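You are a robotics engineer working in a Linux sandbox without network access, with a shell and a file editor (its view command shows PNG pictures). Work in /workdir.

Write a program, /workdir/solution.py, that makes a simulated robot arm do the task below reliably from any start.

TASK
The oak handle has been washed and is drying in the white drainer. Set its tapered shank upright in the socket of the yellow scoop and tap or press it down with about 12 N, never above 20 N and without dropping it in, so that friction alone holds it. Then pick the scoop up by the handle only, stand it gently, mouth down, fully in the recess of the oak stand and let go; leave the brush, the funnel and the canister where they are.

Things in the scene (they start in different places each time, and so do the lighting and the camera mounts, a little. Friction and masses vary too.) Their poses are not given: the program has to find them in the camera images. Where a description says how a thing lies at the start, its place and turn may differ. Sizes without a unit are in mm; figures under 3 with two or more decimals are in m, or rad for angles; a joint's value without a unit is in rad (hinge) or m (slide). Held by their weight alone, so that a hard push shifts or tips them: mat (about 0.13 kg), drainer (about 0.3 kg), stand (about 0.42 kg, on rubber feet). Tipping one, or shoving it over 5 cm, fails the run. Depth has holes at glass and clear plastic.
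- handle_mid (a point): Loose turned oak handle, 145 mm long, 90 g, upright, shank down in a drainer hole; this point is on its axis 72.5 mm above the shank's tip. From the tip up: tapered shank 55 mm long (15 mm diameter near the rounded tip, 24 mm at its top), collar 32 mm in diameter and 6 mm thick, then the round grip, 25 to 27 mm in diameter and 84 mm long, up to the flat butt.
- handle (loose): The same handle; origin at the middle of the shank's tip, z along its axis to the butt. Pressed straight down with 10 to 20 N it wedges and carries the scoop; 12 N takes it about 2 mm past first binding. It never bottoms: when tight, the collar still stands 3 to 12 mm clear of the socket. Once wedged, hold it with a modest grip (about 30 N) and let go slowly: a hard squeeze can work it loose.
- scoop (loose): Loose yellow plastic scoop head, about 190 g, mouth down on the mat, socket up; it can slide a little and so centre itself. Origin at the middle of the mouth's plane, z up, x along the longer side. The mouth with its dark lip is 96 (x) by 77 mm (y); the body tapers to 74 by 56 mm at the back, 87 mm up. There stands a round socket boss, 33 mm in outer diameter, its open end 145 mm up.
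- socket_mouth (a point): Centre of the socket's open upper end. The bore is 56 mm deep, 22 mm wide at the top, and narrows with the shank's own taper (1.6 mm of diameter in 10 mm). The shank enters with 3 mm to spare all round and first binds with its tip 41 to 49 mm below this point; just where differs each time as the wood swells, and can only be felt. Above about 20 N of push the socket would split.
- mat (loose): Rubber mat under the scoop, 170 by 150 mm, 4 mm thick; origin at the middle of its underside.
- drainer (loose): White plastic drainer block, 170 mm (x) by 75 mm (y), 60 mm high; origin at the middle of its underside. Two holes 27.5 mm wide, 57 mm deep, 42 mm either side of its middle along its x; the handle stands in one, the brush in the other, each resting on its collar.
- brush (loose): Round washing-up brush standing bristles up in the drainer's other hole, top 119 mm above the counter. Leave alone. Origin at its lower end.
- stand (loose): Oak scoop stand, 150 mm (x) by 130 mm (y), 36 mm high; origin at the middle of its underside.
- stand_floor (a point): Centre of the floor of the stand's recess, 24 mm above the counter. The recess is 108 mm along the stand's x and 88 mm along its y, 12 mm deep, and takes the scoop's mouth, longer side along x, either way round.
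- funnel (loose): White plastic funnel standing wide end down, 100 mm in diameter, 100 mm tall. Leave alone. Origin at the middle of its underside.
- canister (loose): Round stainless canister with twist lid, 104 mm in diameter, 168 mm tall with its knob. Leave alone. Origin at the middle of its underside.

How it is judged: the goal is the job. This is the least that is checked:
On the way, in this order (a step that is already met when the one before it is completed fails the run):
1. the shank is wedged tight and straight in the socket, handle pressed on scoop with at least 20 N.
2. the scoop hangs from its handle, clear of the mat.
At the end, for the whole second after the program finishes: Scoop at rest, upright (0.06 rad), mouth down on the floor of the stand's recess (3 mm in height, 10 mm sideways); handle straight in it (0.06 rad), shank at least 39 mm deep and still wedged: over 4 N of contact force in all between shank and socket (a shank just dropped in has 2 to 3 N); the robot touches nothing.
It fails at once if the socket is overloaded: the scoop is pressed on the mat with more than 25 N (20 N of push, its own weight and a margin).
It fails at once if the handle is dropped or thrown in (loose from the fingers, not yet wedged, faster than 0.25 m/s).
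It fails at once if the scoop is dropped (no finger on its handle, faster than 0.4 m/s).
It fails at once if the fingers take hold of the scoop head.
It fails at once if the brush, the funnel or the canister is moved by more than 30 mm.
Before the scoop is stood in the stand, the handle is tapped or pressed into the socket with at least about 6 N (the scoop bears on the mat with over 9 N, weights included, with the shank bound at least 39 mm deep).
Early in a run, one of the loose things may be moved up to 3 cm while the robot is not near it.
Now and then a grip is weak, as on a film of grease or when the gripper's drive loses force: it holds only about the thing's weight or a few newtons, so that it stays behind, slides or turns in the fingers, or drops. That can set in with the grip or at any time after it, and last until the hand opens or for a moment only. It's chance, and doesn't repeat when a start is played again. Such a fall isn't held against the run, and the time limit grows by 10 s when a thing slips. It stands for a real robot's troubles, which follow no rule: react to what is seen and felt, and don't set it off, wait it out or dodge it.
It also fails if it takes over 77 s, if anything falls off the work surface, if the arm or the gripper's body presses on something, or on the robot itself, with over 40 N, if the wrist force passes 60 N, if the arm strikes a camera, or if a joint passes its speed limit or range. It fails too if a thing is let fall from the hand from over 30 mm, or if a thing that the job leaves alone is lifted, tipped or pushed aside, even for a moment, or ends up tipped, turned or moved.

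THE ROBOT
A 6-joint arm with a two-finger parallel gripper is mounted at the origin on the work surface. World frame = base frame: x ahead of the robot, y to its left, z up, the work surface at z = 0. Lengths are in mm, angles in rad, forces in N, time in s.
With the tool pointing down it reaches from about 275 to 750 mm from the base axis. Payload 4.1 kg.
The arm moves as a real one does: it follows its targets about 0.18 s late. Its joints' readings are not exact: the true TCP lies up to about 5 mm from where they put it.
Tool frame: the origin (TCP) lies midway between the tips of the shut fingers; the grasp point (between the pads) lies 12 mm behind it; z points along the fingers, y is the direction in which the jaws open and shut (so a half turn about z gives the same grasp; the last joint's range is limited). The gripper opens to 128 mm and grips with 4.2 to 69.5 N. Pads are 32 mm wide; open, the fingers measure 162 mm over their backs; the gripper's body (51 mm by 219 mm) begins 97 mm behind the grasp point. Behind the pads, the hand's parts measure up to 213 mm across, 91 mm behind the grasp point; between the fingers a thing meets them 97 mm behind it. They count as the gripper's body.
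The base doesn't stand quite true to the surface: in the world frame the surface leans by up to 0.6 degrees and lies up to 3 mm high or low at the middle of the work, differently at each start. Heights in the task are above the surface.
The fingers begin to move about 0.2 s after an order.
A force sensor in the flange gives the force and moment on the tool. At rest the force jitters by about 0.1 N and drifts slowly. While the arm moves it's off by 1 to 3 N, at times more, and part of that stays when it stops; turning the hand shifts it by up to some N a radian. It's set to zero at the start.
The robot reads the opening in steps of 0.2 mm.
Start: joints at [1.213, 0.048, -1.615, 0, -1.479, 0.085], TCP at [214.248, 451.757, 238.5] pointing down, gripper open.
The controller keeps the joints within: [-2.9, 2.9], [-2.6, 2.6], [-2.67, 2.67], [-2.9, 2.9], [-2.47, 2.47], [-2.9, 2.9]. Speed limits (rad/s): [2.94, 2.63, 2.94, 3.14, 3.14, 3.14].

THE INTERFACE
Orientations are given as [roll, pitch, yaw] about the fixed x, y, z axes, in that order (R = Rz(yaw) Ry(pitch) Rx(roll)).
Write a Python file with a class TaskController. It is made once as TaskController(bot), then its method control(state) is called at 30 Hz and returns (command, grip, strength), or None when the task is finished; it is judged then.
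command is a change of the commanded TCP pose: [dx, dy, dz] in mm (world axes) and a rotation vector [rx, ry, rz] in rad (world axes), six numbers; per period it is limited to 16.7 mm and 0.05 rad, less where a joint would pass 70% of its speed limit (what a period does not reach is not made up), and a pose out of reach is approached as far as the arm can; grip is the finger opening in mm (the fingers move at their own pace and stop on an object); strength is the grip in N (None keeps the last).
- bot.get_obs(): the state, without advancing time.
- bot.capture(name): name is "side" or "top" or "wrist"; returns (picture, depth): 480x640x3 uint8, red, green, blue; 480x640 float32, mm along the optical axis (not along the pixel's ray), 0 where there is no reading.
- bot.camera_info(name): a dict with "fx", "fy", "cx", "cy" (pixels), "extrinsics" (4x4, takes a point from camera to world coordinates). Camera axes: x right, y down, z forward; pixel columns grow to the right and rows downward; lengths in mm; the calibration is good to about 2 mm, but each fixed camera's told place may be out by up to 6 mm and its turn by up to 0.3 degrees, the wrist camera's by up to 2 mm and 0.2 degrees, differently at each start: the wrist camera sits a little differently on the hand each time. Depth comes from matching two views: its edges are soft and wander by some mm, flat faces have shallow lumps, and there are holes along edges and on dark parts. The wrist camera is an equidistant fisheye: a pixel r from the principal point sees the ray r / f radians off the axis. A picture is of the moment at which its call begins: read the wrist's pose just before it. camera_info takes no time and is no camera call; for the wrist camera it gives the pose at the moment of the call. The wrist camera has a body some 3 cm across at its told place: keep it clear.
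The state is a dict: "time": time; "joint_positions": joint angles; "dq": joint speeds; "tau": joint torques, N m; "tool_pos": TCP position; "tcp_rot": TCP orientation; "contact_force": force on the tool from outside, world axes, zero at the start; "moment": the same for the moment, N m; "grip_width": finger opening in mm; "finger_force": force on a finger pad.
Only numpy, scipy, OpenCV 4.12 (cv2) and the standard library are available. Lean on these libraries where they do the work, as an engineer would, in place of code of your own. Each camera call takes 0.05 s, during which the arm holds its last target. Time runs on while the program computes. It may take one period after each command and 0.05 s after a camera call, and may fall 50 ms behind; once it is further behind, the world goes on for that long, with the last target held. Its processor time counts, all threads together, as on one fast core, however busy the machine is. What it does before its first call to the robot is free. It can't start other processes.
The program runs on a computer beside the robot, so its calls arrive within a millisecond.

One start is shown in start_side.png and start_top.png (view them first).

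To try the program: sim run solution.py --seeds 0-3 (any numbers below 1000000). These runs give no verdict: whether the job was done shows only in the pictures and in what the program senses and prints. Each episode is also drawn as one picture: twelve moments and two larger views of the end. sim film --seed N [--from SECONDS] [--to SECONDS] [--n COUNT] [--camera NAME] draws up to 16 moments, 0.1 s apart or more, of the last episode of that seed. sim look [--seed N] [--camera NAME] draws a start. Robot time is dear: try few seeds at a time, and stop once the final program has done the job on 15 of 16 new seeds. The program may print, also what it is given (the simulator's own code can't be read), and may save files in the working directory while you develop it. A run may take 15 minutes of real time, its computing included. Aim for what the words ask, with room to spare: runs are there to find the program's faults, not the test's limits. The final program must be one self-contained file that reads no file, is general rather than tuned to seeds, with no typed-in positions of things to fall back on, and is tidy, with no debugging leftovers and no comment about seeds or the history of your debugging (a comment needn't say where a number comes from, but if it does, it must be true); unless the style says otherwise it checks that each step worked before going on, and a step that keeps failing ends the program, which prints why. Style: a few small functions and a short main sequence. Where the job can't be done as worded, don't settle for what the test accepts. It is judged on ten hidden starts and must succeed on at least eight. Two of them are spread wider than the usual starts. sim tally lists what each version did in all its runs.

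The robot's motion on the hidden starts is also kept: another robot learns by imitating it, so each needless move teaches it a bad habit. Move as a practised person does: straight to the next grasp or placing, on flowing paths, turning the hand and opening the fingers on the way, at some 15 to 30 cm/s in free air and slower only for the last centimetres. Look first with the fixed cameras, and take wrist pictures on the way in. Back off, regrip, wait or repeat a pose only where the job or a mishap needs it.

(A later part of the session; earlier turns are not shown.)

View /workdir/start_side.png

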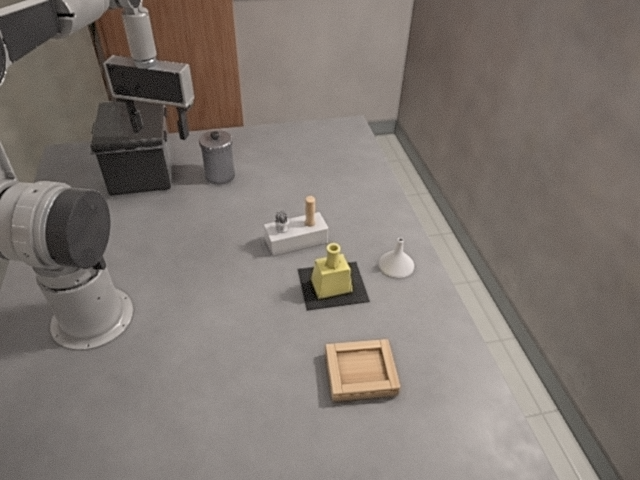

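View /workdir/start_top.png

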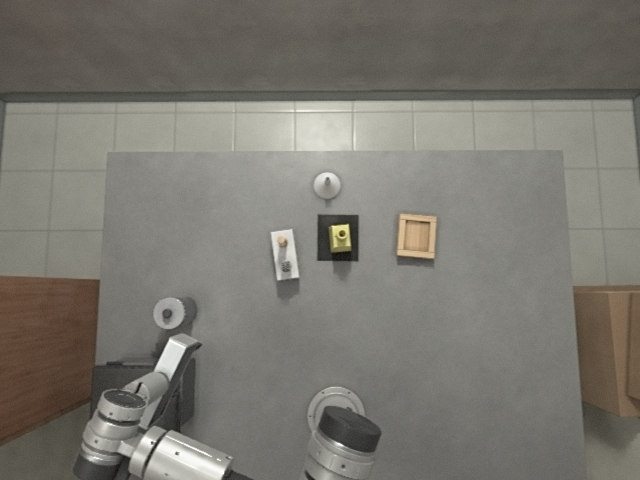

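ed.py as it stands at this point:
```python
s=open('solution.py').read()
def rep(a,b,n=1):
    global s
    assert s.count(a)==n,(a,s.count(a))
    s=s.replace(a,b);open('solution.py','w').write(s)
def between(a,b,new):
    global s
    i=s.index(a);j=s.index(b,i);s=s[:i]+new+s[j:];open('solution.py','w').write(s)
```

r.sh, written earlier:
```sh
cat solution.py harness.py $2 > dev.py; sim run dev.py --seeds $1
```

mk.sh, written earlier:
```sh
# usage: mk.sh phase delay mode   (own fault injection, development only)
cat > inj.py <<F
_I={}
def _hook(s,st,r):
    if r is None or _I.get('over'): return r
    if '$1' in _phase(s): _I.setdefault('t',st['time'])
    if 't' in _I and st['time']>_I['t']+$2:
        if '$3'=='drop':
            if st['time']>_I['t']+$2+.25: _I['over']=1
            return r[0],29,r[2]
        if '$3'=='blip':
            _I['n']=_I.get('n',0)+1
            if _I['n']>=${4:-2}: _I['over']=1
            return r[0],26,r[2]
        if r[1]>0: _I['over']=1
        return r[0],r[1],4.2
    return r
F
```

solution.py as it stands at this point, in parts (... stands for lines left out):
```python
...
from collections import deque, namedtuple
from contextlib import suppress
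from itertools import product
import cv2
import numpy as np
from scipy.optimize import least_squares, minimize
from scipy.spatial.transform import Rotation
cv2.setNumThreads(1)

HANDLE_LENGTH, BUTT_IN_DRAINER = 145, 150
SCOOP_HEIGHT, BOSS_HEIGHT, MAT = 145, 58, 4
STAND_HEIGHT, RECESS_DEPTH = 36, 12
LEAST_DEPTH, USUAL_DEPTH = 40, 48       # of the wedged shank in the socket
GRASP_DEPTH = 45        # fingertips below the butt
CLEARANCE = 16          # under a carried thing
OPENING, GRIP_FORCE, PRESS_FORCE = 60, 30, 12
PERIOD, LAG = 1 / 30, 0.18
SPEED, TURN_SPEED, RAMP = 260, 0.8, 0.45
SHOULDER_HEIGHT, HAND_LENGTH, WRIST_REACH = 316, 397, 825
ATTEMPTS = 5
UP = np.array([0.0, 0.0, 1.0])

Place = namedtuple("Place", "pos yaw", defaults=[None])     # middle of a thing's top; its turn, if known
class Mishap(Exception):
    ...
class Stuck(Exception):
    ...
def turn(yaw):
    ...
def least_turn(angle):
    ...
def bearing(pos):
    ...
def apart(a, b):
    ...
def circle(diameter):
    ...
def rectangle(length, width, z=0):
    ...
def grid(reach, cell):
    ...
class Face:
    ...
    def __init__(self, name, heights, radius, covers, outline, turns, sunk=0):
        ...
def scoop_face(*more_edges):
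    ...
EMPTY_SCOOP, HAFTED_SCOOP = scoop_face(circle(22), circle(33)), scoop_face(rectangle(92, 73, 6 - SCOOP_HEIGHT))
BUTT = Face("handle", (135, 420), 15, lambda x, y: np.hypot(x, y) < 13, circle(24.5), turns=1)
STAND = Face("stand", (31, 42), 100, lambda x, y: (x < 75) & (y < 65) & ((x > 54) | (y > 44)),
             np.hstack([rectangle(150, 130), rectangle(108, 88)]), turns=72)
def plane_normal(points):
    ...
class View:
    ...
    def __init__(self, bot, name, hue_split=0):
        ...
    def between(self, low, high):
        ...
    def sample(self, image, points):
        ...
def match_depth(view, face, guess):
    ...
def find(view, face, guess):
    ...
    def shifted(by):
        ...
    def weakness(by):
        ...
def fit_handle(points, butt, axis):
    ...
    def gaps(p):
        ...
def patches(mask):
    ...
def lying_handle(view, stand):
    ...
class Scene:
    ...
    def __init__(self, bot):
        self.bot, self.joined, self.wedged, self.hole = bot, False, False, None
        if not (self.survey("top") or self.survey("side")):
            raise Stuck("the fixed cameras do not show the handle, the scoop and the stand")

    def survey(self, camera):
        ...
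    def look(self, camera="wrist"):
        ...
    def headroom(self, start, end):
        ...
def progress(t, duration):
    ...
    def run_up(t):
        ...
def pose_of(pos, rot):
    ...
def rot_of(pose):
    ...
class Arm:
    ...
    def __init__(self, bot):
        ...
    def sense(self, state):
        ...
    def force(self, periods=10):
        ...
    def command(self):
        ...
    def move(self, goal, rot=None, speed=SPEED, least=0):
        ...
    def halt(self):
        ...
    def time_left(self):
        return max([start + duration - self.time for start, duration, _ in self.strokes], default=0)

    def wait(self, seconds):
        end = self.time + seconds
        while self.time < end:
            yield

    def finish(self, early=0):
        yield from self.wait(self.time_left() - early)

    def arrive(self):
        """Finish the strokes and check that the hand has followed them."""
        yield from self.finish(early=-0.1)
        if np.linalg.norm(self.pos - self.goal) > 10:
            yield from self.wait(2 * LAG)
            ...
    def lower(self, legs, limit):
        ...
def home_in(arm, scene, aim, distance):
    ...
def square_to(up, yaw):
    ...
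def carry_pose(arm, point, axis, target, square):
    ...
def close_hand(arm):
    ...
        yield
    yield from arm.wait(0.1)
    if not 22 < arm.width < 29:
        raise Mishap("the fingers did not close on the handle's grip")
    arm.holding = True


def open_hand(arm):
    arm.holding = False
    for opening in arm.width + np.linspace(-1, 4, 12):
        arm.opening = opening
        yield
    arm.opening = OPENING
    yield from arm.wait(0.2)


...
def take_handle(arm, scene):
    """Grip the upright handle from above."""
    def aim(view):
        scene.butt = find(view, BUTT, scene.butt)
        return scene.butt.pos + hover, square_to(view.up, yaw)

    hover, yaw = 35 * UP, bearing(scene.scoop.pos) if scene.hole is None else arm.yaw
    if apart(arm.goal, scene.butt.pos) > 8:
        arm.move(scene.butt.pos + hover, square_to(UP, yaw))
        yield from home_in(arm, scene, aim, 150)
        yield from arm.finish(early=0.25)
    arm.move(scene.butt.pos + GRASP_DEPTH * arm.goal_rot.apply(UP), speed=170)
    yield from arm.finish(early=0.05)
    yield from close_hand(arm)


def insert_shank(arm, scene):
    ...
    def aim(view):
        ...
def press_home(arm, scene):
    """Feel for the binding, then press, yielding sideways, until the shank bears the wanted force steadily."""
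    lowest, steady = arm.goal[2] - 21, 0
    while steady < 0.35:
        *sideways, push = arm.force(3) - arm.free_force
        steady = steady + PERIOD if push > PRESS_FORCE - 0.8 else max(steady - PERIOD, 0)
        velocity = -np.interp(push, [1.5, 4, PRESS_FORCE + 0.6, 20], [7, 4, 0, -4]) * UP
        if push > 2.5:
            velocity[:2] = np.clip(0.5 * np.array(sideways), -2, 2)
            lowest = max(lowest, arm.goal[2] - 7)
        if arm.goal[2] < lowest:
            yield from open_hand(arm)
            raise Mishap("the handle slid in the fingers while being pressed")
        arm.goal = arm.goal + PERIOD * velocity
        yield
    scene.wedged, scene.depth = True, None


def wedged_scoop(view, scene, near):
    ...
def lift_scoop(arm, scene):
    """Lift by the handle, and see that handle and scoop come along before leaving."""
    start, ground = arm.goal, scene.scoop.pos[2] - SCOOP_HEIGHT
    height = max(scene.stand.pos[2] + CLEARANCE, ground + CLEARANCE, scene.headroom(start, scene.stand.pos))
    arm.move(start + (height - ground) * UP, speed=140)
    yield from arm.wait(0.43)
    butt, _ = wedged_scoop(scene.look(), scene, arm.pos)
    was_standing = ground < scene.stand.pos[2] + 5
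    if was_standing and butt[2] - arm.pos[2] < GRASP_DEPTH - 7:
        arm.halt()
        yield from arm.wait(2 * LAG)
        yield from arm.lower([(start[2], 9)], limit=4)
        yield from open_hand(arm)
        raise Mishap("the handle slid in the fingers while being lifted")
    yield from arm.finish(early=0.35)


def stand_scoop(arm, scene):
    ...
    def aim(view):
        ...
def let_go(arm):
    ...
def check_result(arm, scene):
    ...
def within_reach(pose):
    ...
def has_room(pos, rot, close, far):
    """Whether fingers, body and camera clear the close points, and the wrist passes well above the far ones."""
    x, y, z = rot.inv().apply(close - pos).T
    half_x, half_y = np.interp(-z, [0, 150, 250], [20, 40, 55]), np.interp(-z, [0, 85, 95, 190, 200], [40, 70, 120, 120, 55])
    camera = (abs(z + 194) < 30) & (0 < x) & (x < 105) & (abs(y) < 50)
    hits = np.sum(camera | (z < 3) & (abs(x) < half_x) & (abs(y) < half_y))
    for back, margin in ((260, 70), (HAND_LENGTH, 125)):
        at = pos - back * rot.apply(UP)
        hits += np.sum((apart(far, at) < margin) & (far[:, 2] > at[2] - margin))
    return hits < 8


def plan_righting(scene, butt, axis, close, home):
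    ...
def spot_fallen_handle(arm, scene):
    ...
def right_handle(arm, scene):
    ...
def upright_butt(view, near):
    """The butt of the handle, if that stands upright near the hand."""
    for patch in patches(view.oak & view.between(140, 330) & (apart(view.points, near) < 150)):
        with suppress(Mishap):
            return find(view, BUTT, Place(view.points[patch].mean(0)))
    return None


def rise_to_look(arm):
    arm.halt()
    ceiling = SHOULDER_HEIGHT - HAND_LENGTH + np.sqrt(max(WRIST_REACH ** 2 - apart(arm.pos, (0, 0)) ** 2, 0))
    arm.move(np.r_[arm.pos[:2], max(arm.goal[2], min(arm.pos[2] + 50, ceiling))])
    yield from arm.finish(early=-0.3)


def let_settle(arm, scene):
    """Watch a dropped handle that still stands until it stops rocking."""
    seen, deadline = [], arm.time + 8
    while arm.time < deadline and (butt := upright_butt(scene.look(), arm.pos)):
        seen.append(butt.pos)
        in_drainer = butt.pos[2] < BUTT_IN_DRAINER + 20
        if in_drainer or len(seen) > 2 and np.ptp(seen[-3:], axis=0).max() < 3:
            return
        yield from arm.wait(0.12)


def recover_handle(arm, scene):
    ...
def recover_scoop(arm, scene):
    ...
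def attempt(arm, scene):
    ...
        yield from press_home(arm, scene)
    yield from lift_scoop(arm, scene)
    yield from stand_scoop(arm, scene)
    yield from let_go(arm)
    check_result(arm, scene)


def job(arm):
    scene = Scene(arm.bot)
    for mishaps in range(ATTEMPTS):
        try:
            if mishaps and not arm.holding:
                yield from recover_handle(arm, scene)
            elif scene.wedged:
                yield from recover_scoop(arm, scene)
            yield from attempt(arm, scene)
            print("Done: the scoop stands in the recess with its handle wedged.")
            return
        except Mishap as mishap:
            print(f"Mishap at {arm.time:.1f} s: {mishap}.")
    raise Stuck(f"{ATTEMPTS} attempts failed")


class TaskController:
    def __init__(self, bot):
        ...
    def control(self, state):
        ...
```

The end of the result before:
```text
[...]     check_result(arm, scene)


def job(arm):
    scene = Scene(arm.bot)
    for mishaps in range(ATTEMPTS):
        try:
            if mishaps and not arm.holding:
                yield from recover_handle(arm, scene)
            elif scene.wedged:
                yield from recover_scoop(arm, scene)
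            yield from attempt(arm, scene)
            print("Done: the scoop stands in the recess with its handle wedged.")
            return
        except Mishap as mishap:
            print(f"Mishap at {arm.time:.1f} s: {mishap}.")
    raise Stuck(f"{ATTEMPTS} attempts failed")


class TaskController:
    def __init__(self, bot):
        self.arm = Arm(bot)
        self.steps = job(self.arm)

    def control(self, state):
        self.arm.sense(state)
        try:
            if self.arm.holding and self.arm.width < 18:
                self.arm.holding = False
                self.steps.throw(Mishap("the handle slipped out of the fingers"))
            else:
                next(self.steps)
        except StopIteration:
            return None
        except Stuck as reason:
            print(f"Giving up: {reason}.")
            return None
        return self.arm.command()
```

```bash
cd /workdir; python3 - <<'E'
from ed import *
rep("    lowest, steady = arm.goal[2] - 21, 0\n","    lowest, steady, peak = arm.goal[2] - 21, 0, 0\n")
rep('''        steady = steady + PERIOD if push > PRESS_FORCE - 0.8 else max(steady - PERIOD, 0)
        velocity = -np.interp(push, [1.5, 4, PRESS_FORCE + 0.6, 20], [7, 4, 0, -4]) * UP
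''','''        peak = max(push, peak - 0.3)        # rides out the dips in force as the shank jerks in
        steady = steady + PERIOD if push > PRESS_FORCE - 1 else max(steady - PERIOD, 0)
        velocity = -np.interp(peak, [1.5, 4, PRESS_FORCE + 0.5, 20], [7, 4, 0, -4]) * UP
''')
rep("arm.wait(0.43)","arm.wait(0.49)")
rep("self.bot, self.joined, self.wedged, self.hole = bot, False, False, None",'''self.bot = bot
        self.joined = self.wedged = False       # the shank is in the socket; it has been pressed home
        self.hole = self.depth = None           # the butt's position in the drainer; the shank's depth once pressed''')
rep("    if apart(arm.goal, scene.butt.pos) > 8:","    if arm.goal[2] > scene.butt.pos[2]:")
between("def rise_to_look","def let_settle",'''def rise_to_look(arm):
    """Stop, and go up a little, as far as the arm reaches, with the hand pointing down."""
    arm.halt()
    ceiling = SHOULDER_HEIGHT - HAND_LENGTH + np.sqrt(max(WRIST_REACH ** 2 - apart(arm.pos, (0, 0)) ** 2, 0))
    height = max(arm.goal[2], BUTT_IN_DRAINER + 50, min(arm.pos[2] + 50, ceiling))
    arm.move(np.r_[arm.pos[:2], height], square_to(UP, arm.yaw))
    yield from arm.finish(early=-0.3)


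''')
rep('''    half_x, half_y = np.interp(-z, [0, 150, 250], [20, 40, 55]), np.interp(-z, [0, 85, 95, 190, 200], [40, 70, 120, 120, 55])
''','''    half_x = np.interp(-z, [0, 150, 250], [20, 40, 55])
    half_y = np.interp(-z, [0, 85, 95, 190, 200], [40, 70, 120, 120, 55])
''')
rep('''    def finish(self, early=0):
''','''    def finish(self, early=0):
        """Wait until `early` seconds before the strokes end; a negative time lets the hand settle."""
''')
rep('''def open_hand(arm):
''','''def open_hand(arm):
    """Ease the grip off, then open."""
''')
rep('''def job(arm):
''','''def job(arm):
    """Try the job; after a mishap, see how things stand and take it up from there."""
''')
E
sh mk.sh stand_scoop 0.4 drop; sh r.sh 23 inj.py; sh mk.sh lift_scoop 0.0 drop; sh r.sh 21 inj.py; sh mk.sh lower 0.3 drop; sh r.sh 27 inj.py; sh mk.sh insert_shank 1.0 blip 4; sh r.sh 28,29 inj.py; sed -n 135,405p solution.py
```

```text
seed 23: ran (29.85 s, 0.1 s of it while the program computed)
   {'wrist_N': 12.63, 'joint_speed': 0.28}
    d/run_78937.pkl
    Mishap at 13.2 s: the handle slipped out of the fingers.
    END off [ 110.54 -369.23] height -15.7 depth 44.8 butt [1.14 3.52]
    END off [ 1.68 -1.52] height 0.4 depth 44.8 butt [0.07 2.07]
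    Done: the scoop stands in the recess with its handle wedged.
1 run
     take_h 5.1 | insert 9.5 | press 11.6 peak 14.3 lat [-0.9 -0.8] | lift_s 12.1 | stand 13.1 peak 2.7 | recove 20.4 | take_h 22.7 | lift_s 23.2 | stand 27.0 peak 7.4 | let_go 28.4 |  28.4 pics 26 
seed 21: ran (22.51 s, 0.11 s of it while the program computed)
   {'wrist_N': 12.33, 'joint_speed': 0.37}
    d/run_90515.pkl
    Mishap at 14.8 s: the handle slid in the fingers while being lifted.
    END off [ 1.68 -0.12] height 0.4 depth 45.4 butt [2.61 1.81]
    Done: the scoop stands in the recess with its handle wedged.
1 run
     take_h 4.9 | insert 9.4 | press 11.6 peak 14.6 lat [-1.2 -0.9] | lift_s 14.7 | take_h 15.8 | lift_s 16.3 | stand 19.7 peak 5.8 | let_go 21.1 |  21.1 pics 12 
seed 27: ran (17.37 s, 0.06 s of it while the program computed)
   {'wrist_N': 12.39, 'joint_speed': 0.22}
    d/run_74391.pkl
    Mishap at 6.3 s: the handle slipped out of the fingers.
    END off [1.05 0.14] height 0.4 depth 49.1 butt [0.23 0.69]
    Done: the scoop stands in the recess with its handle wedged.
1 run
     take_h 3.0 | insert 6.3 | recove 7.6 | take_h 9.4 | press 10.3 peak 12.5 lat [-1.   2.7] | lift_s 10.8 | stand 14.5 peak 6.5 | let_go 15.9 |  16.0 pics 15 
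seed 28: ran (17.72 s, 0.06 s of it while the program computed)
   {'wrist_N': 13.4, 'joint_speed': 0.27}
    d/run_59376.pkl
    END off [0.57 0.51] height 0.4 depth 45.1 butt [-1.1   1.21]
    Done: the scoop stands in the recess with its handle wedged.
     take_h 4.8 | insert 8.7 | press 10.7 peak 13.9 lat [-1.5 -1.2] | lift_s 11.2 | stand 14.9 peak 8.0 | let_go 16.3 |  16.3 pics 10 
seed 29: ran (20.14 s, 0.06 s of it while the program computed)
   {'wrist_N': 12.49, 'joint_speed': 0.29}
    d/run_65912.pkl
      t=3.82 too little of the handle is in sight
    END off [-0.48  3.87] height 0.0 depth 49.7 butt [1.26 1.64]
    Done: the scoop stands in the recess with its handle wedged.
2 run
     take_h 5.6 | insert 10.7 | press 13.4 peak 13.0 lat [-1.4 -2.6] | lift_s 13.9 | stand 17.3 peak 4.5 | let_go 18.7 |  18.7 pics 11 WEAK 6.9-7.0 1.8

    def between(self, low, high):
        return self.valid & (self.height > low) & (self.height < high)

    def sample(self, image, points):
        """Values of a wrist image where the world points appear."""
        pose = self.cam["extrinsics"]
        x, y, z = np.moveaxis((points - pose[:3, 3]) @ pose[:3, :3], -1, 0)
        r = np.hypot(x, y) + 1e-9
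        scale = np.arctan2(r, z) / r
        u, v = x * scale * self.cam["fx"] + self.cam["cx"], y * scale * self.cam["fy"] + self.cam["cy"]
        return cv2.remap(image, np.float32(u), np.float32(v), cv2.INTER_LINEAR)


def match_depth(view, face, guess):
    """Slide the face's stencils over the depth picture. Hidden parts count neither for nor against."""
    mask = view.coloured & view.between(*face.heights)
    points, heights = view.points[mask], view.height[mask]
    near = apart(points, guess.pos) < face.reach
    if near.sum() < 50:
        raise Mishap(f"the {face.name} is not in sight")
    counts = np.bincount(np.int32(heights[near]), np.exp(heights[near] / 100))     # of two faces, favour the upper
    level = np.convolve(counts, np.ones(3), "same").argmax() + 0.5
    z = np.median(points[near & (abs(heights - level) < 3), 2])
    votes = np.float32(mask & view.between(level - 5, level + 5)) - view.between(-50, level - 5)
    cells = grid(face.reach, face.cell) + [*guess.pos[:2], z]
    votes = view.sample(votes, cells)
    scores = {yaw: cv2.matchTemplate(votes, stencil, cv2.TM_CCORR) / stencil.sum()
              for yaw, stencil in face.stencils.items()
              if guess.yaw is None or abs(least_turn(yaw - guess.yaw)) < 0.5}
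    yaw = max(scores, key=lambda yaw: scores[yaw].max())
    _, score, _, (column, row) = cv2.minMaxLoc(scores[yaw])
    if score < 0.25:
        raise Mishap(f"too little of the {face.name} is in sight")
    middle = len(face.stencils[yaw]) // 2
    return Place(cells[row + middle, column + middle] + face.sunk * UP, yaw)


def find(view, face, guess):
    """Place of a thing in a wrist picture: first by depth, then by laying its outline on the colour edges."""
    def shifted(by):
        return Place(rough.pos + [by[0], by[1], 0], rough.yaw + by[2] / 50)

    def weakness(by):
        pos, yaw = shifted(by)
        inner, outer = view.sample(view.picture, face.outline @ turn(yaw).as_matrix().T + pos)
        return -np.sqrt(np.linalg.norm(inner - outer, axis=1) + 3).mean()

    rough = match_depth(view, face, guess)
    start = min(([x, y, 0] for x in (-3, -1, 1, 3) for y in (-3, -1, 1, 3)), key=weakness)
    options = dict(initial_simplex=start + 1.5 * np.eye(4, 3), xatol=0.15, fatol=0.02, maxfev=70)
    return shifted(minimize(weakness, start, method="Nelder-Mead", options=options).x)


def fit_handle(points, butt, axis):
    """Butt and butt-to-tip direction of the handle, from points on it and a first guess."""
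    def gaps(p):
        unit, spokes = p[3:] / np.linalg.norm(p[3:]), points - p[:3]
        along = spokes @ unit
        radius = np.interp(along, [0, 82, 85, 89, 92, HANDLE_LENGTH], [13, 13, 16, 16, 12, 7.5])
        outside = np.max([np.linalg.norm(np.cross(spokes, unit), axis=1) - radius, -along, along - HANDLE_LENGTH], 0)
        return np.r_[outside, 0.3 * (p[:3] - butt), 10 * (p[3:] @ p[3:] - 1)]

    points = points[::len(points) // 200 + 1]
    p = least_squares(gaps, np.r_[butt, axis], loss="cauchy", x_scale=[1] * 3 + [0.02] * 3, max_nfev=25).x
    return p[:3], p[3:] / np.linalg.norm(p[3:])


def patches(mask):
    """Masks of the largest connected patches, largest first."""
    _, labels, stats, _ = cv2.connectedComponentsWithStats(np.uint8(mask))
    areas = stats[1:, cv2.CC_STAT_AREA]
    return [labels == i + 1 for i in np.argsort(-areas)[:4] if areas[i] >= 12]


def lying_handle(view, stand):
    """Points, rough butt and rough direction of a long, thin patch of oak, and whether the scoop is on its end."""
    on_stand = abs((view.points - stand.pos) @ turn(stand.yaw).as_matrix()) < [84, 74, 9]
    yellow = view.points[view.yellow]
    for patch in patches(view.oak & view.between(8, 150) & ~on_stand.all(-1)):
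        points = view.points[patch]
        middle = points.mean(0)
        axis = np.linalg.eigh(np.cov(points.T))[1][:, -1]
        along, across = (points - middle) @ axis, (points - middle) @ np.cross(axis, UP)
        if 75 < np.ptp(along) < 170 and 4 < across.std() < 11:
            ahead, behind = (np.sum(np.linalg.norm(yellow - middle - d * axis, axis=1) < 25) for d in (75, -75))
            hafted = np.ptp(along) < 120 and max(ahead, behind) > len(points) / 6
            if behind > ahead if hafted else across[along > 30].std() > across[along < -30].std():
                axis, along = -axis, -along
            return points, middle + along.min() * axis - 9 * UP, axis, hafted
    return None


class Scene:
    """What is known of the things, starting from a fixed camera's picture."""

    def __init__(self, bot):
        self.bot = bot
        self.joined = self.wedged = False       # the shank is in the socket; it has been pressed home
        self.hole = self.depth = None           # the butt's position in the drainer; the shank's depth once pressed
        if not (self.survey("top") or self.survey("side")):
            raise Stuck("the fixed cameras do not show the handle, the scoop and the stand")

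    def survey(self, camera):
        view = View(self.bot, camera)
        tall, low = (patches(view.coloured & view.between(*band)) for band in ((70, 170), (14, 50)))
        drainer = view.points[~view.coloured & view.between(52, 68)]
        handles = [p for p in tall[1:] if np.sum(apart(drainer, view.points[p].mean(0)) < 45) > 100]
        if not (handles and low):
            return False
        self.hue_split = np.average([view.hue[p[0]].mean() for p in (handles, low, tall)], weights=[1, 1, 2])
        self.butt = Place(np.r_[np.median(view.points[handles[0]], axis=0)[:2], BUTT_IN_DRAINER])
        self.scoop = Place(np.r_[np.median(view.points[tall[0]], axis=0)[:2], MAT + SCOOP_HEIGHT])
        middle, (a, b), degrees = cv2.minAreaRect(view.points[low[0]][:, :2].copy())
        self.stand = Place(np.r_[middle, STAND_HEIGHT], np.radians(degrees + 90 * (a < b)))
        hand_height = self.bot.get_obs()["tool_pos"][2]      # what the arm hides is no taller than this
        self.skyline = np.minimum(view.points[view.between(45, 700)], [np.inf, np.inf, hand_height])
        clutter = view.points[~view.coloured & view.between(45, 175)]
        self.clutter = clutter[(apart(clutter, self.scoop.pos) > 75) & (apart(clutter, self.stand.pos) > 110)]
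        return True

    def look(self, camera="wrist"):
        return View(self.bot, camera, self.hue_split)

    def headroom(self, start, end):
        """Height that clears whatever stands beside the straight way between two places."""
        beside = [p[2] + 40 for at in np.linspace(start, end, 20) for p in self.clutter[apart(self.clutter, at) < 75]]
        return max(beside) if len(beside) > 10 else 0


# ---------------------------------------------------------------- moving

def progress(t, duration):
    """Share of a stroke done at time t: smooth start, steady speed, smooth stop."""
    def run_up(t):
        u = min(max(t / ramp, 0), 1)
        return ramp * (u ** 3 - u ** 4 / 2) + max(t - ramp, 0)

    ramp = min(RAMP, duration / 2)
    return (run_up(t) - run_up(t - duration + ramp)) / (duration - ramp)


def pose_of(pos, rot):
    """Position and roll, pitch, yaw in one vector. Between two such poses the jaws stay level."""
    roll, pitch, yaw = rot.as_euler("xyz")
    return np.r_[pos, roll % (2 * np.pi), pitch, yaw]


def rot_of(pose):
    return Rotation.from_euler("xyz", pose[-3:])


class Arm:
    """Moves the hand by smooth strokes, which add up to one flowing path where they overlap."""

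    def __init__(self, bot):
        self.bot, self.forces = bot, deque(maxlen=10)
        self.opening, self.holding, self.free_force = OPENING, False, np.zeros(3)
        self.sense(bot.get_obs())
        self.sent = pose_of(self.pos, self.rot)
        self.halt()

    def sense(self, state):
        self.time, self.width, self.squeeze = state["time"], state["grip_width"], state["finger_force"]
        self.pos, self.rot, self.yaw = np.array(state["tool_pos"]), rot_of(state["tcp_rot"]), state["tcp_rot"][2]
        self.forces.append(np.array(state["contact_force"]))

    def force(self, periods=10):
        """Force on the hand, averaged over the last periods."""
        return np.mean(list(self.forces)[-periods:], axis=0)

    def command(self):
        now = self.bot.get_obs()["time"] + PERIOD
        self.strokes = [(start, duration, way) for start, duration, way in self.strokes if now < start + duration]
        to_go = sum((1 - progress(now - start, duration)) * way for start, duration, way in self.strokes)
        step = pose_of(self.goal, self.goal_rot) - to_go - self.sent
        step /= max(1, np.linalg.norm(step[:3]) / 11, np.linalg.norm(step[3:]) / 0.04)
        spin = rot_of(self.sent + step) * rot_of(self.sent).inv()
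        self.sent = self.sent + step
        return np.r_[step[:3], spin.as_rotvec()], self.opening, GRIP_FORCE

    def move(self, goal, rot=None, speed=SPEED, least=0):
        """Add a stroke from the last goal to a new one, taking at least `least` seconds."""
        rot = self.goal_rot if rot is None else rot
        way = pose_of(goal, rot) - pose_of(self.goal, self.goal_rot)
        steady = max(np.linalg.norm(way[:3]) / speed, np.linalg.norm(way[3:]) / TURN_SPEED)
        self.strokes.append((self.bot.get_obs()["time"], max(steady + min(RAMP, steady + 0.25), least), way))
        self.goal, self.goal_rot = goal, rot

    def halt(self):
        self.strokes, self.goal, self.goal_rot = [], self.sent[:3], rot_of(self.sent)

    def time_left(self):
        return max([start + duration - self.time for start, duration, _ in self.strokes], default=0)

    def wait(self, seconds):
        end = self.time + seconds
        while self.time < end:
            yield

    def finish(self, early=0):
        """Wait until `early` seconds before the strokes end; a negative time lets the hand settle."""
        yield from self.wait(self.time_left() - early)

    def arrive(self):
        """Finish the strokes and check that the hand has followed them."""
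        yield from self.finish(early=-0.1)
        if np.linalg.norm(self.pos - self.goal) > 10:
            yield from self.wait(2 * LAG)
            self.sent = pose_of(self.pos, self.rot)
            self.halt()
            raise Mishap("the hand did not get to where it was sent")

    def lower(self, legs, limit):
        """Go straight down through (height, speed) legs. True if stopped by a rise in force of over `limit`."""
        speed, before = 0, self.force()[2]
        for height, wanted in legs:
            self.free_force = self.force()
            while self.goal[2] > height:
                if self.force(2)[2] - before > limit:
                    self.goal = self.goal + speed * LAG * UP
                    return True
                speed += np.clip(wanted - speed, -20, 20)
                self.goal = self.goal - speed * PERIOD * UP
                yield
        return False


def home_in(arm, scene, aim, distance):
    """Correct the approach from wrist pictures, starting `distance` away, until two in a row agree.

    aim(view) gives the hand's goal and its turn.
    """
    while apart(arm.pos, arm.goal) > distance and arm.time_left():
        yield
    last, trouble = None, "the wrist pictures disagree"
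    for _ in range(6):
        try:
            goal, rot = aim(scene.look())
        except Mishap as mishap:
            trouble = str(mishap)
        else:
            arm.move(goal, rot, least=arm.time_left() - 0.05)
            if last is not None and np.linalg.norm(goal - last) < 3.5:
                return
            last = goal
        yield from arm.wait(0.35)
    raise Mishap(trouble)


def square_to(up, yaw):
    """Turn of a hand that points straight at the counter."""
    return Rotation.align_vectors([up], [UP])[0] * Rotation.from_euler("xyz", [np.pi, 0, yaw])


def carry_pose(arm, point, axis, target, square):
    """Hand pose that brings a held thing's point to the target and undoes any clear turn in the fingers."""
    x, y, z = arm.rot.inv().apply(axis)
    tilt = np.arctan2([-y, x, 0], z)
    rot = square * Rotation.from_rotvec(-tilt * (abs(tilt) > [0.05, 0.03, 0]))
    return target + (rot * arm.rot.inv()).apply(arm.pos - point), rot


def close_hand(arm):
    arm.opening, deadline = 0, arm.time + 1
    while arm.squeeze < 2 and arm.time < deadline:
        arm.free_force = arm.force()
        yield
    yield from arm.wait(0.1)
    if not 22 < arm.width < 29:
        raise Mishap("the fingers did not close on the handle's grip")
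```

```bash
cd /workdir; python3 - <<'E'
from ed import *
rep("return max(beside) if len(beside) > 10 else 0","return min(max(beside), HIGHEST_CARRY) if len(beside) > 10 else 0")
rep("CLEARANCE = 16          # under a carried thing\n","CLEARANCE = 16          # under a carried thing\nHIGHEST_CARRY = 128     # of the scoop's mouth: clears the brush and the funnel\n")
rep("[0.05, 0.03, 0]","[0.05, 0.035, 0]")
rep('''            if behind > ahead if hafted else across[along > 30].std() > across[along < -30].std():
''','''            thick_end_ahead = across[along > 30].std() > across[along < -30].std()
            if (behind > ahead) if hafted else thick_end_ahead:
''')
E
sim run solution.py --seeds 2000-2007 | grep -v printed; sim run solution.py --seeds 2008-2015 | grep -v printed
```

```text
seed 2000: ran (15.87 s)
  peaks (forces smoothed over 0.04 s; joint_speed as a share of its limit): {'wrist_N': 12.64, 'joint_speed': 0.25}
    Done: the scoop stands in the recess with its handle wedged.
seed 2001: ran (17.5 s)
  peaks (forces smoothed over 0.04 s; joint_speed as a share of its limit): {'wrist_N': 13.63, 'joint_speed': 0.19}
    Done: the scoop stands in the recess with its handle wedged.
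seed 2002: ran (16.03 s)
  peaks (forces smoothed over 0.04 s; joint_speed as a share of its limit): {'wrist_N': 13.64, 'joint_speed': 0.2}
    Done: the scoop stands in the recess with its handle wedged.
seed 2003: ran (16.92 s)
  peaks (forces smoothed over 0.04 s; joint_speed as a share of its limit): {'wrist_N': 12.93, 'joint_speed': 0.2}
    Done: the scoop stands in the recess with its handle wedged.
seed 2004: ran (17.17 s)
  peaks (forces smoothed over 0.04 s; joint_speed as a share of its limit): {'wrist_N': 14.27, 'joint_speed': 0.26}
    Done: the scoop stands in the recess with its handle wedged.
seed 2005: ran (17.53 s)
  peaks (forces smoothed over 0.04 s; joint_speed as a share of its limit): {'wrist_N': 12.0, 'joint_speed': 0.25}
    Done: the scoop stands in the recess with its handle wedged.
seed 2006: ran (18.93 s)
  peaks (forces smoothed over 0.04 s; joint_speed as a share of its limit): {'wrist_N': 13.18, 'joint_speed': 0.27}
    Done: the scoop stands in the recess with its handle wedged.
seed 2007: ran (17.5 s)
  peaks (forces smoothed over 0.04 s; joint_speed as a share of its limit): {'wrist_N': 12.99, 'joint_speed': 0.28}
    Done: the scoop stands in the recess with its handle wedged.
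seed 2000 drawn, picture: /workdir/pics/film_105_2000.png
seed 2001 drawn, picture: /workdir/pics/film_105_2001.png
seed 2002 drawn, picture: /workdir/pics/film_105_2002.png
seed 2003 drawn, picture: /workdir/pics/film_105_2003.png
seed 2004 drawn, picture: /workdir/pics/film_105_2004.png
seed 2005 drawn, picture: /workdir/pics/film_105_2005.png
seed 2006 drawn, picture: /workdir/pics/film_105_2006.png
seed 2007 drawn, picture: /workdir/pics/film_105_2007.png
8 run
seed 2008: ran (24.2 s)
  peaks (forces smoothed over 0.04 s; joint_speed as a share of its limit): {'wrist_N': 12.48, 'joint_speed': 0.33}
    Mishap at 11.0 s: the shank has come loose in the socket.
    Done: the scoop stands in the recess with its handle wedged.
seed 2009: ran (16.6 s)
  peaks (forces smoothed over 0.04 s; joint_speed as a share of its limit): {'wrist_N': 13.0, 'joint_speed': 0.25}
    Done: the scoop stands in the recess with its handle wedged.
seed 2010: ran (18.53 s)
  peaks (forces smoothed over 0.04 s; joint_speed as a share of its limit): {'wrist_N': 11.83, 'joint_speed': 0.26}
    Done: the scoop stands in the recess with its handle wedged.
seed 2011: ran (16.4 s)
  peaks (forces smoothed over 0.04 s; joint_speed as a share of its limit): {'wrist_N': 12.38, 'joint_speed': 0.41}
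    Done: the scoop stands in the recess with its handle wedged.
seed 2012: ran (19.9 s)
  peaks (forces smoothed over 0.04 s; joint_speed as a share of its limit): {'wrist_N': 11.77, 'joint_speed': 0.27}
    Done: the scoop stands in the recess with its handle wedged.
seed 2013: ran (16.77 s)
  peaks (forces smoothed over 0.04 s; joint_speed as a share of its limit): {'wrist_N': 11.14, 'joint_speed': 0.44}
    Done: the scoop stands in the recess with its handle wedged.
seed 2014: ran (18.33 s)
  peaks (forces smoothed over 0.04 s; joint_speed as a share of its limit): {'wrist_N': 13.39, 'joint_speed': 0.26}
    Done: the scoop stands in the recess with its handle wedged.
seed 2015: ran (16.13 s)
  peaks (forces smoothed over 0.04 s; joint_speed as a share of its limit): {'wrist_N': 12.76, 'joint_speed': 0.36}
    Done: the scoop stands in the recess with its handle wedged.
seed 2008 drawn, picture: /workdir/pics/film_113_2008.png
seed 2009 drawn, picture: /workdir/pics/film_113_2009.png
seed 2010 drawn, picture: /workdir/pics/film_113_2010.png
seed 2011 drawn, picture: /workdir/pics/film_113_2011.png
seed 2012 drawn, picture: /workdir/pics/film_113_2012.png
seed 2013 drawn, picture: /workdir/pics/film_113_2013.png
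seed 2014 drawn, picture: /workdir/pics/film_113_2014.png
seed 2015 drawn, picture: /workdir/pics/film_113_2015.png
8 run
```

```bash
cd /workdir; python3 -c "
import cv2,glob,numpy as np
I=[cv2.imread(f) for f in sorted(glob.glob('pics/film_1*_20??.png'))]
T=[np.hstack([i[800:990,200:420],cv2.resize(i[790:1040,700:1100],(304,190))]) for i in I]
cv2.imwrite('a.png',np.vstack([np.hstack(T[i:i+4]) for i in range(0,16,4)]))"; f=$(sim film --seed 2008 --from 9.6 --to 14.1 --n 16 --camera wrist | sed 's/picture: //'); cp $f b.png
```

View /workdir/a.png

View /workdir/b.png

View /workdir/pics/film_113_2008.png

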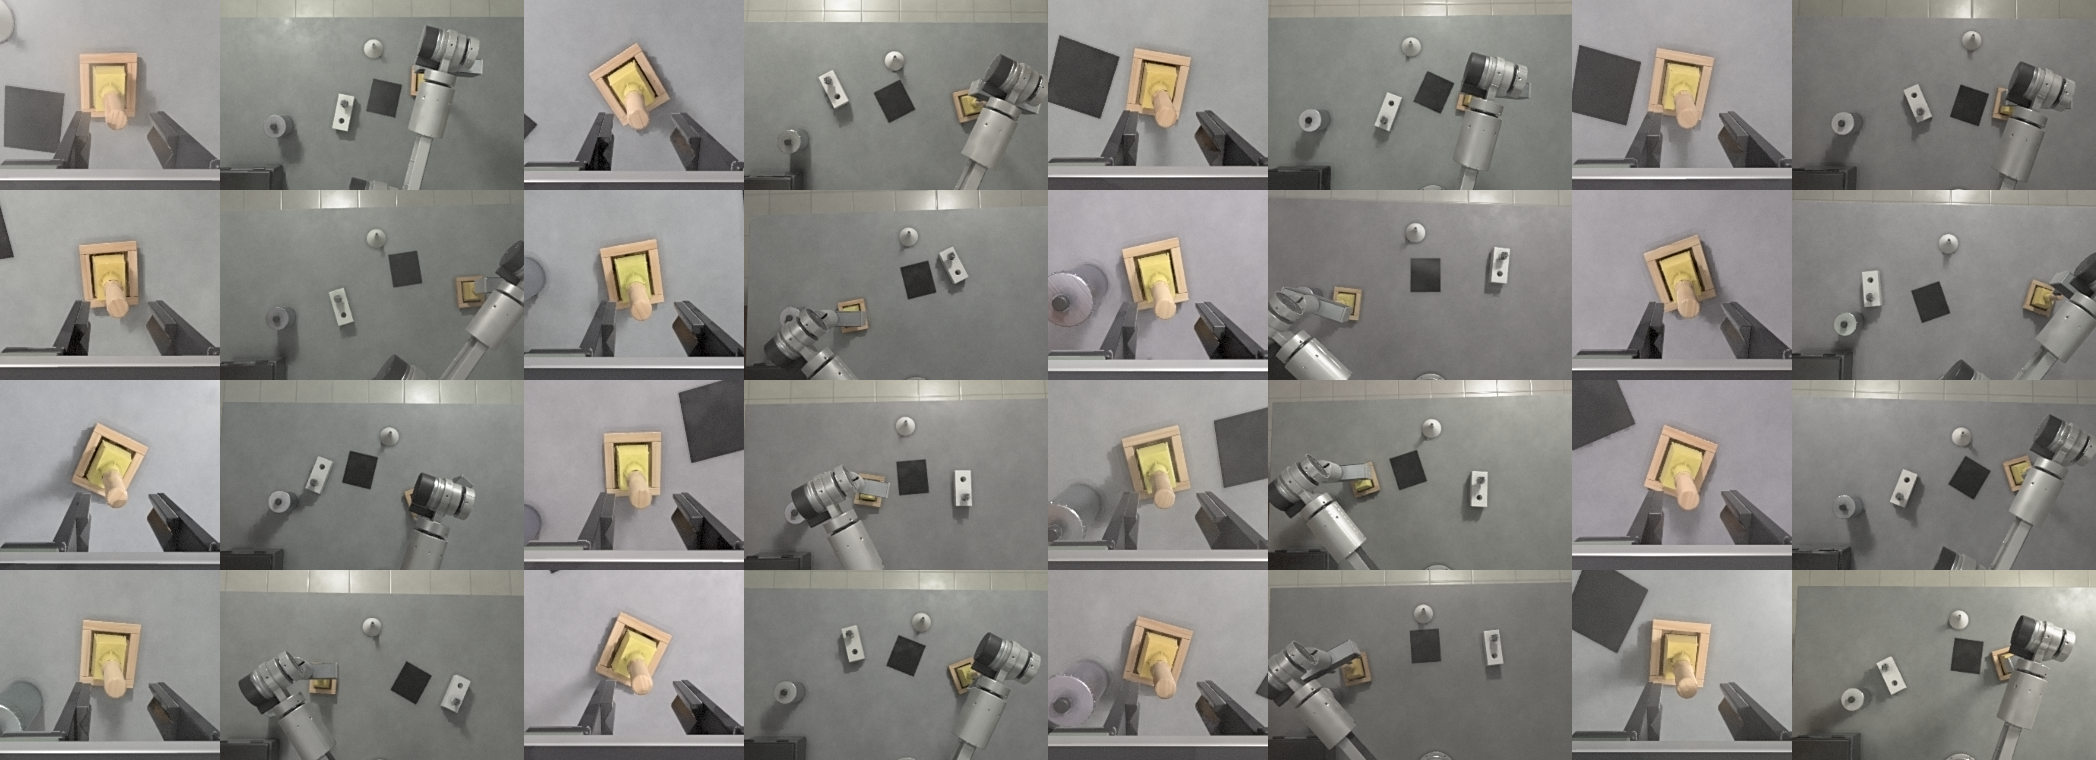

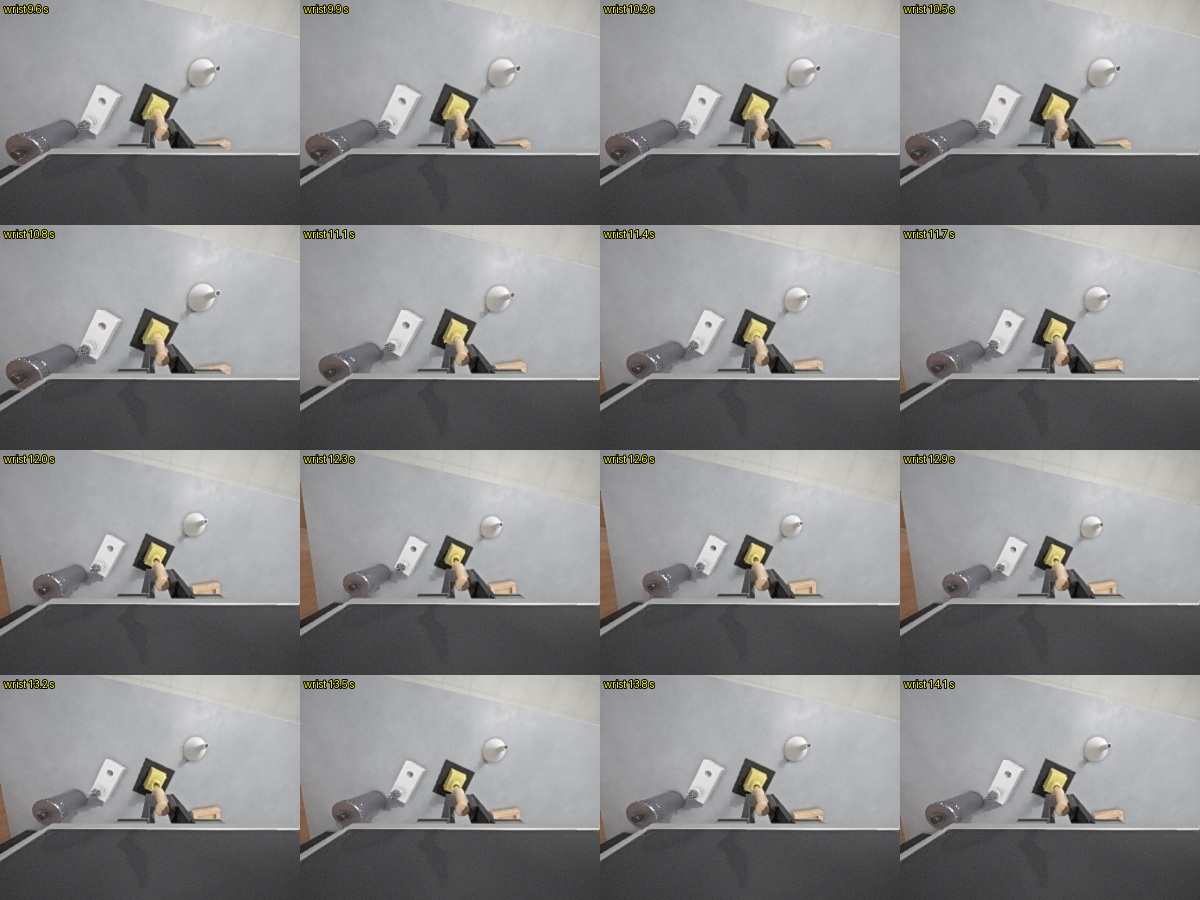

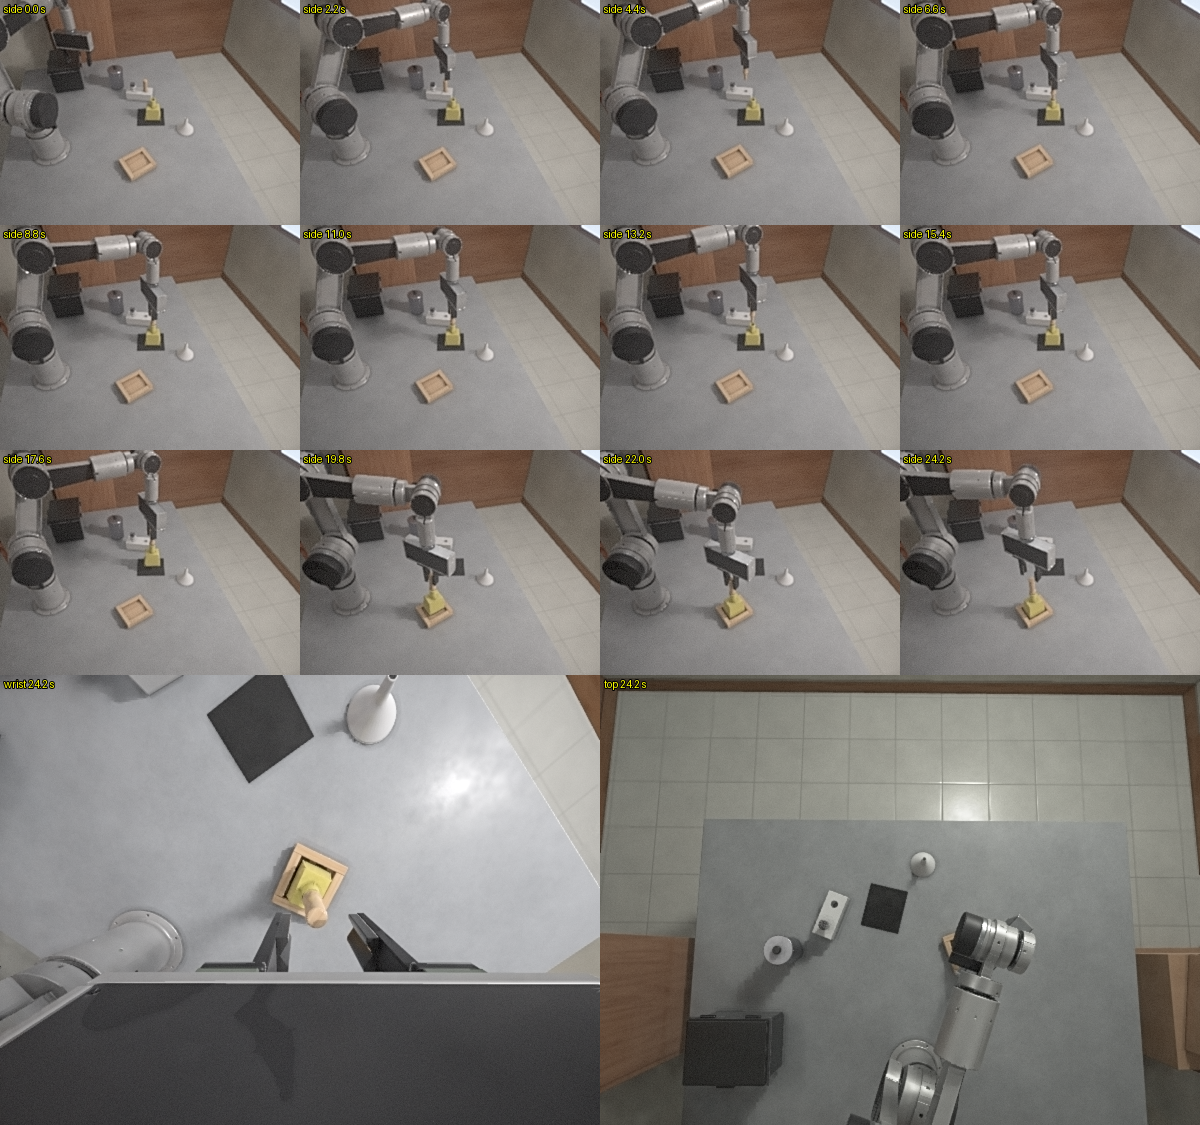

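```bash
cd /workdir; grep -n -i -E 'print|seed|pickle|open\(|^import|^from' solution.py; wc -l solution.py; sim tally | tail -8; rm -rf d old __pycache__ a.png b.png c.png out.txt t[1-8].py v.py v[1-4].py v2s.py L.py S.py F.py ed.py exp.py inj.py pr.py dev.py fly.py probe.py harness.py mk.sh r.sh; ls
```

```text
5:from collections import deque, namedtuple
6:from contextlib import suppress
7:from itertools import product
9:import cv2
10:import numpy as np
11:from scipy.optimize import least_squares, minimize
12:from scipy.spatial.transform import Rotation
729:            print("Done: the scoop stands in the recess with its handle wedged.")
732:            print(f"Mishap at {arm.time:.1f} s: {mishap}.")
752:            print(f"Giving up: {reason}.")
754 solution.py
version 16, dev.py: 2 runs, on seeds 13-14; peak wrist force 13 N, highest fall 101 mm, largest shift of a thing to be left alone 1 mm
version 17, pr.py: 40 runs, on seeds 100-139; peak wrist force 0 N, highest fall 0 mm, largest shift of a thing to be left alone 0 mm
version 18, dev.py: 4 runs, on seeds 113,116,118,129; peak wrist force 14 N, highest fall 0 mm, largest shift of a thing to be left alone 0 mm
version 19, dev.py: 1 runs, on seeds 23; peak wrist force 13 N, highest fall 30 mm, largest shift of a thing to be left alone 0 mm
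version 20, dev.py: 1 runs, on seeds 21; peak wrist force 12 N, highest fall 0 mm, largest shift of a thing to be left alone 0 mm
version 21, dev.py: 1 runs, on seeds 27; peak wrist force 12 N, highest fall 26 mm, largest shift of a thing to be left alone 2 mm
version 22, dev.py: 2 runs, on seeds 28-29; peak wrist force 13 N, highest fall 0 mm, largest shift of a thing to be left alone 0 mm
version 23, solution.py as it stands: 16 runs, on seeds 2000-2015; peak wrist force 14 N, highest fall 0 mm, largest shift of a thing to be left alone 2 mm
pics
solution.py
start_side.png
start_top.png
```

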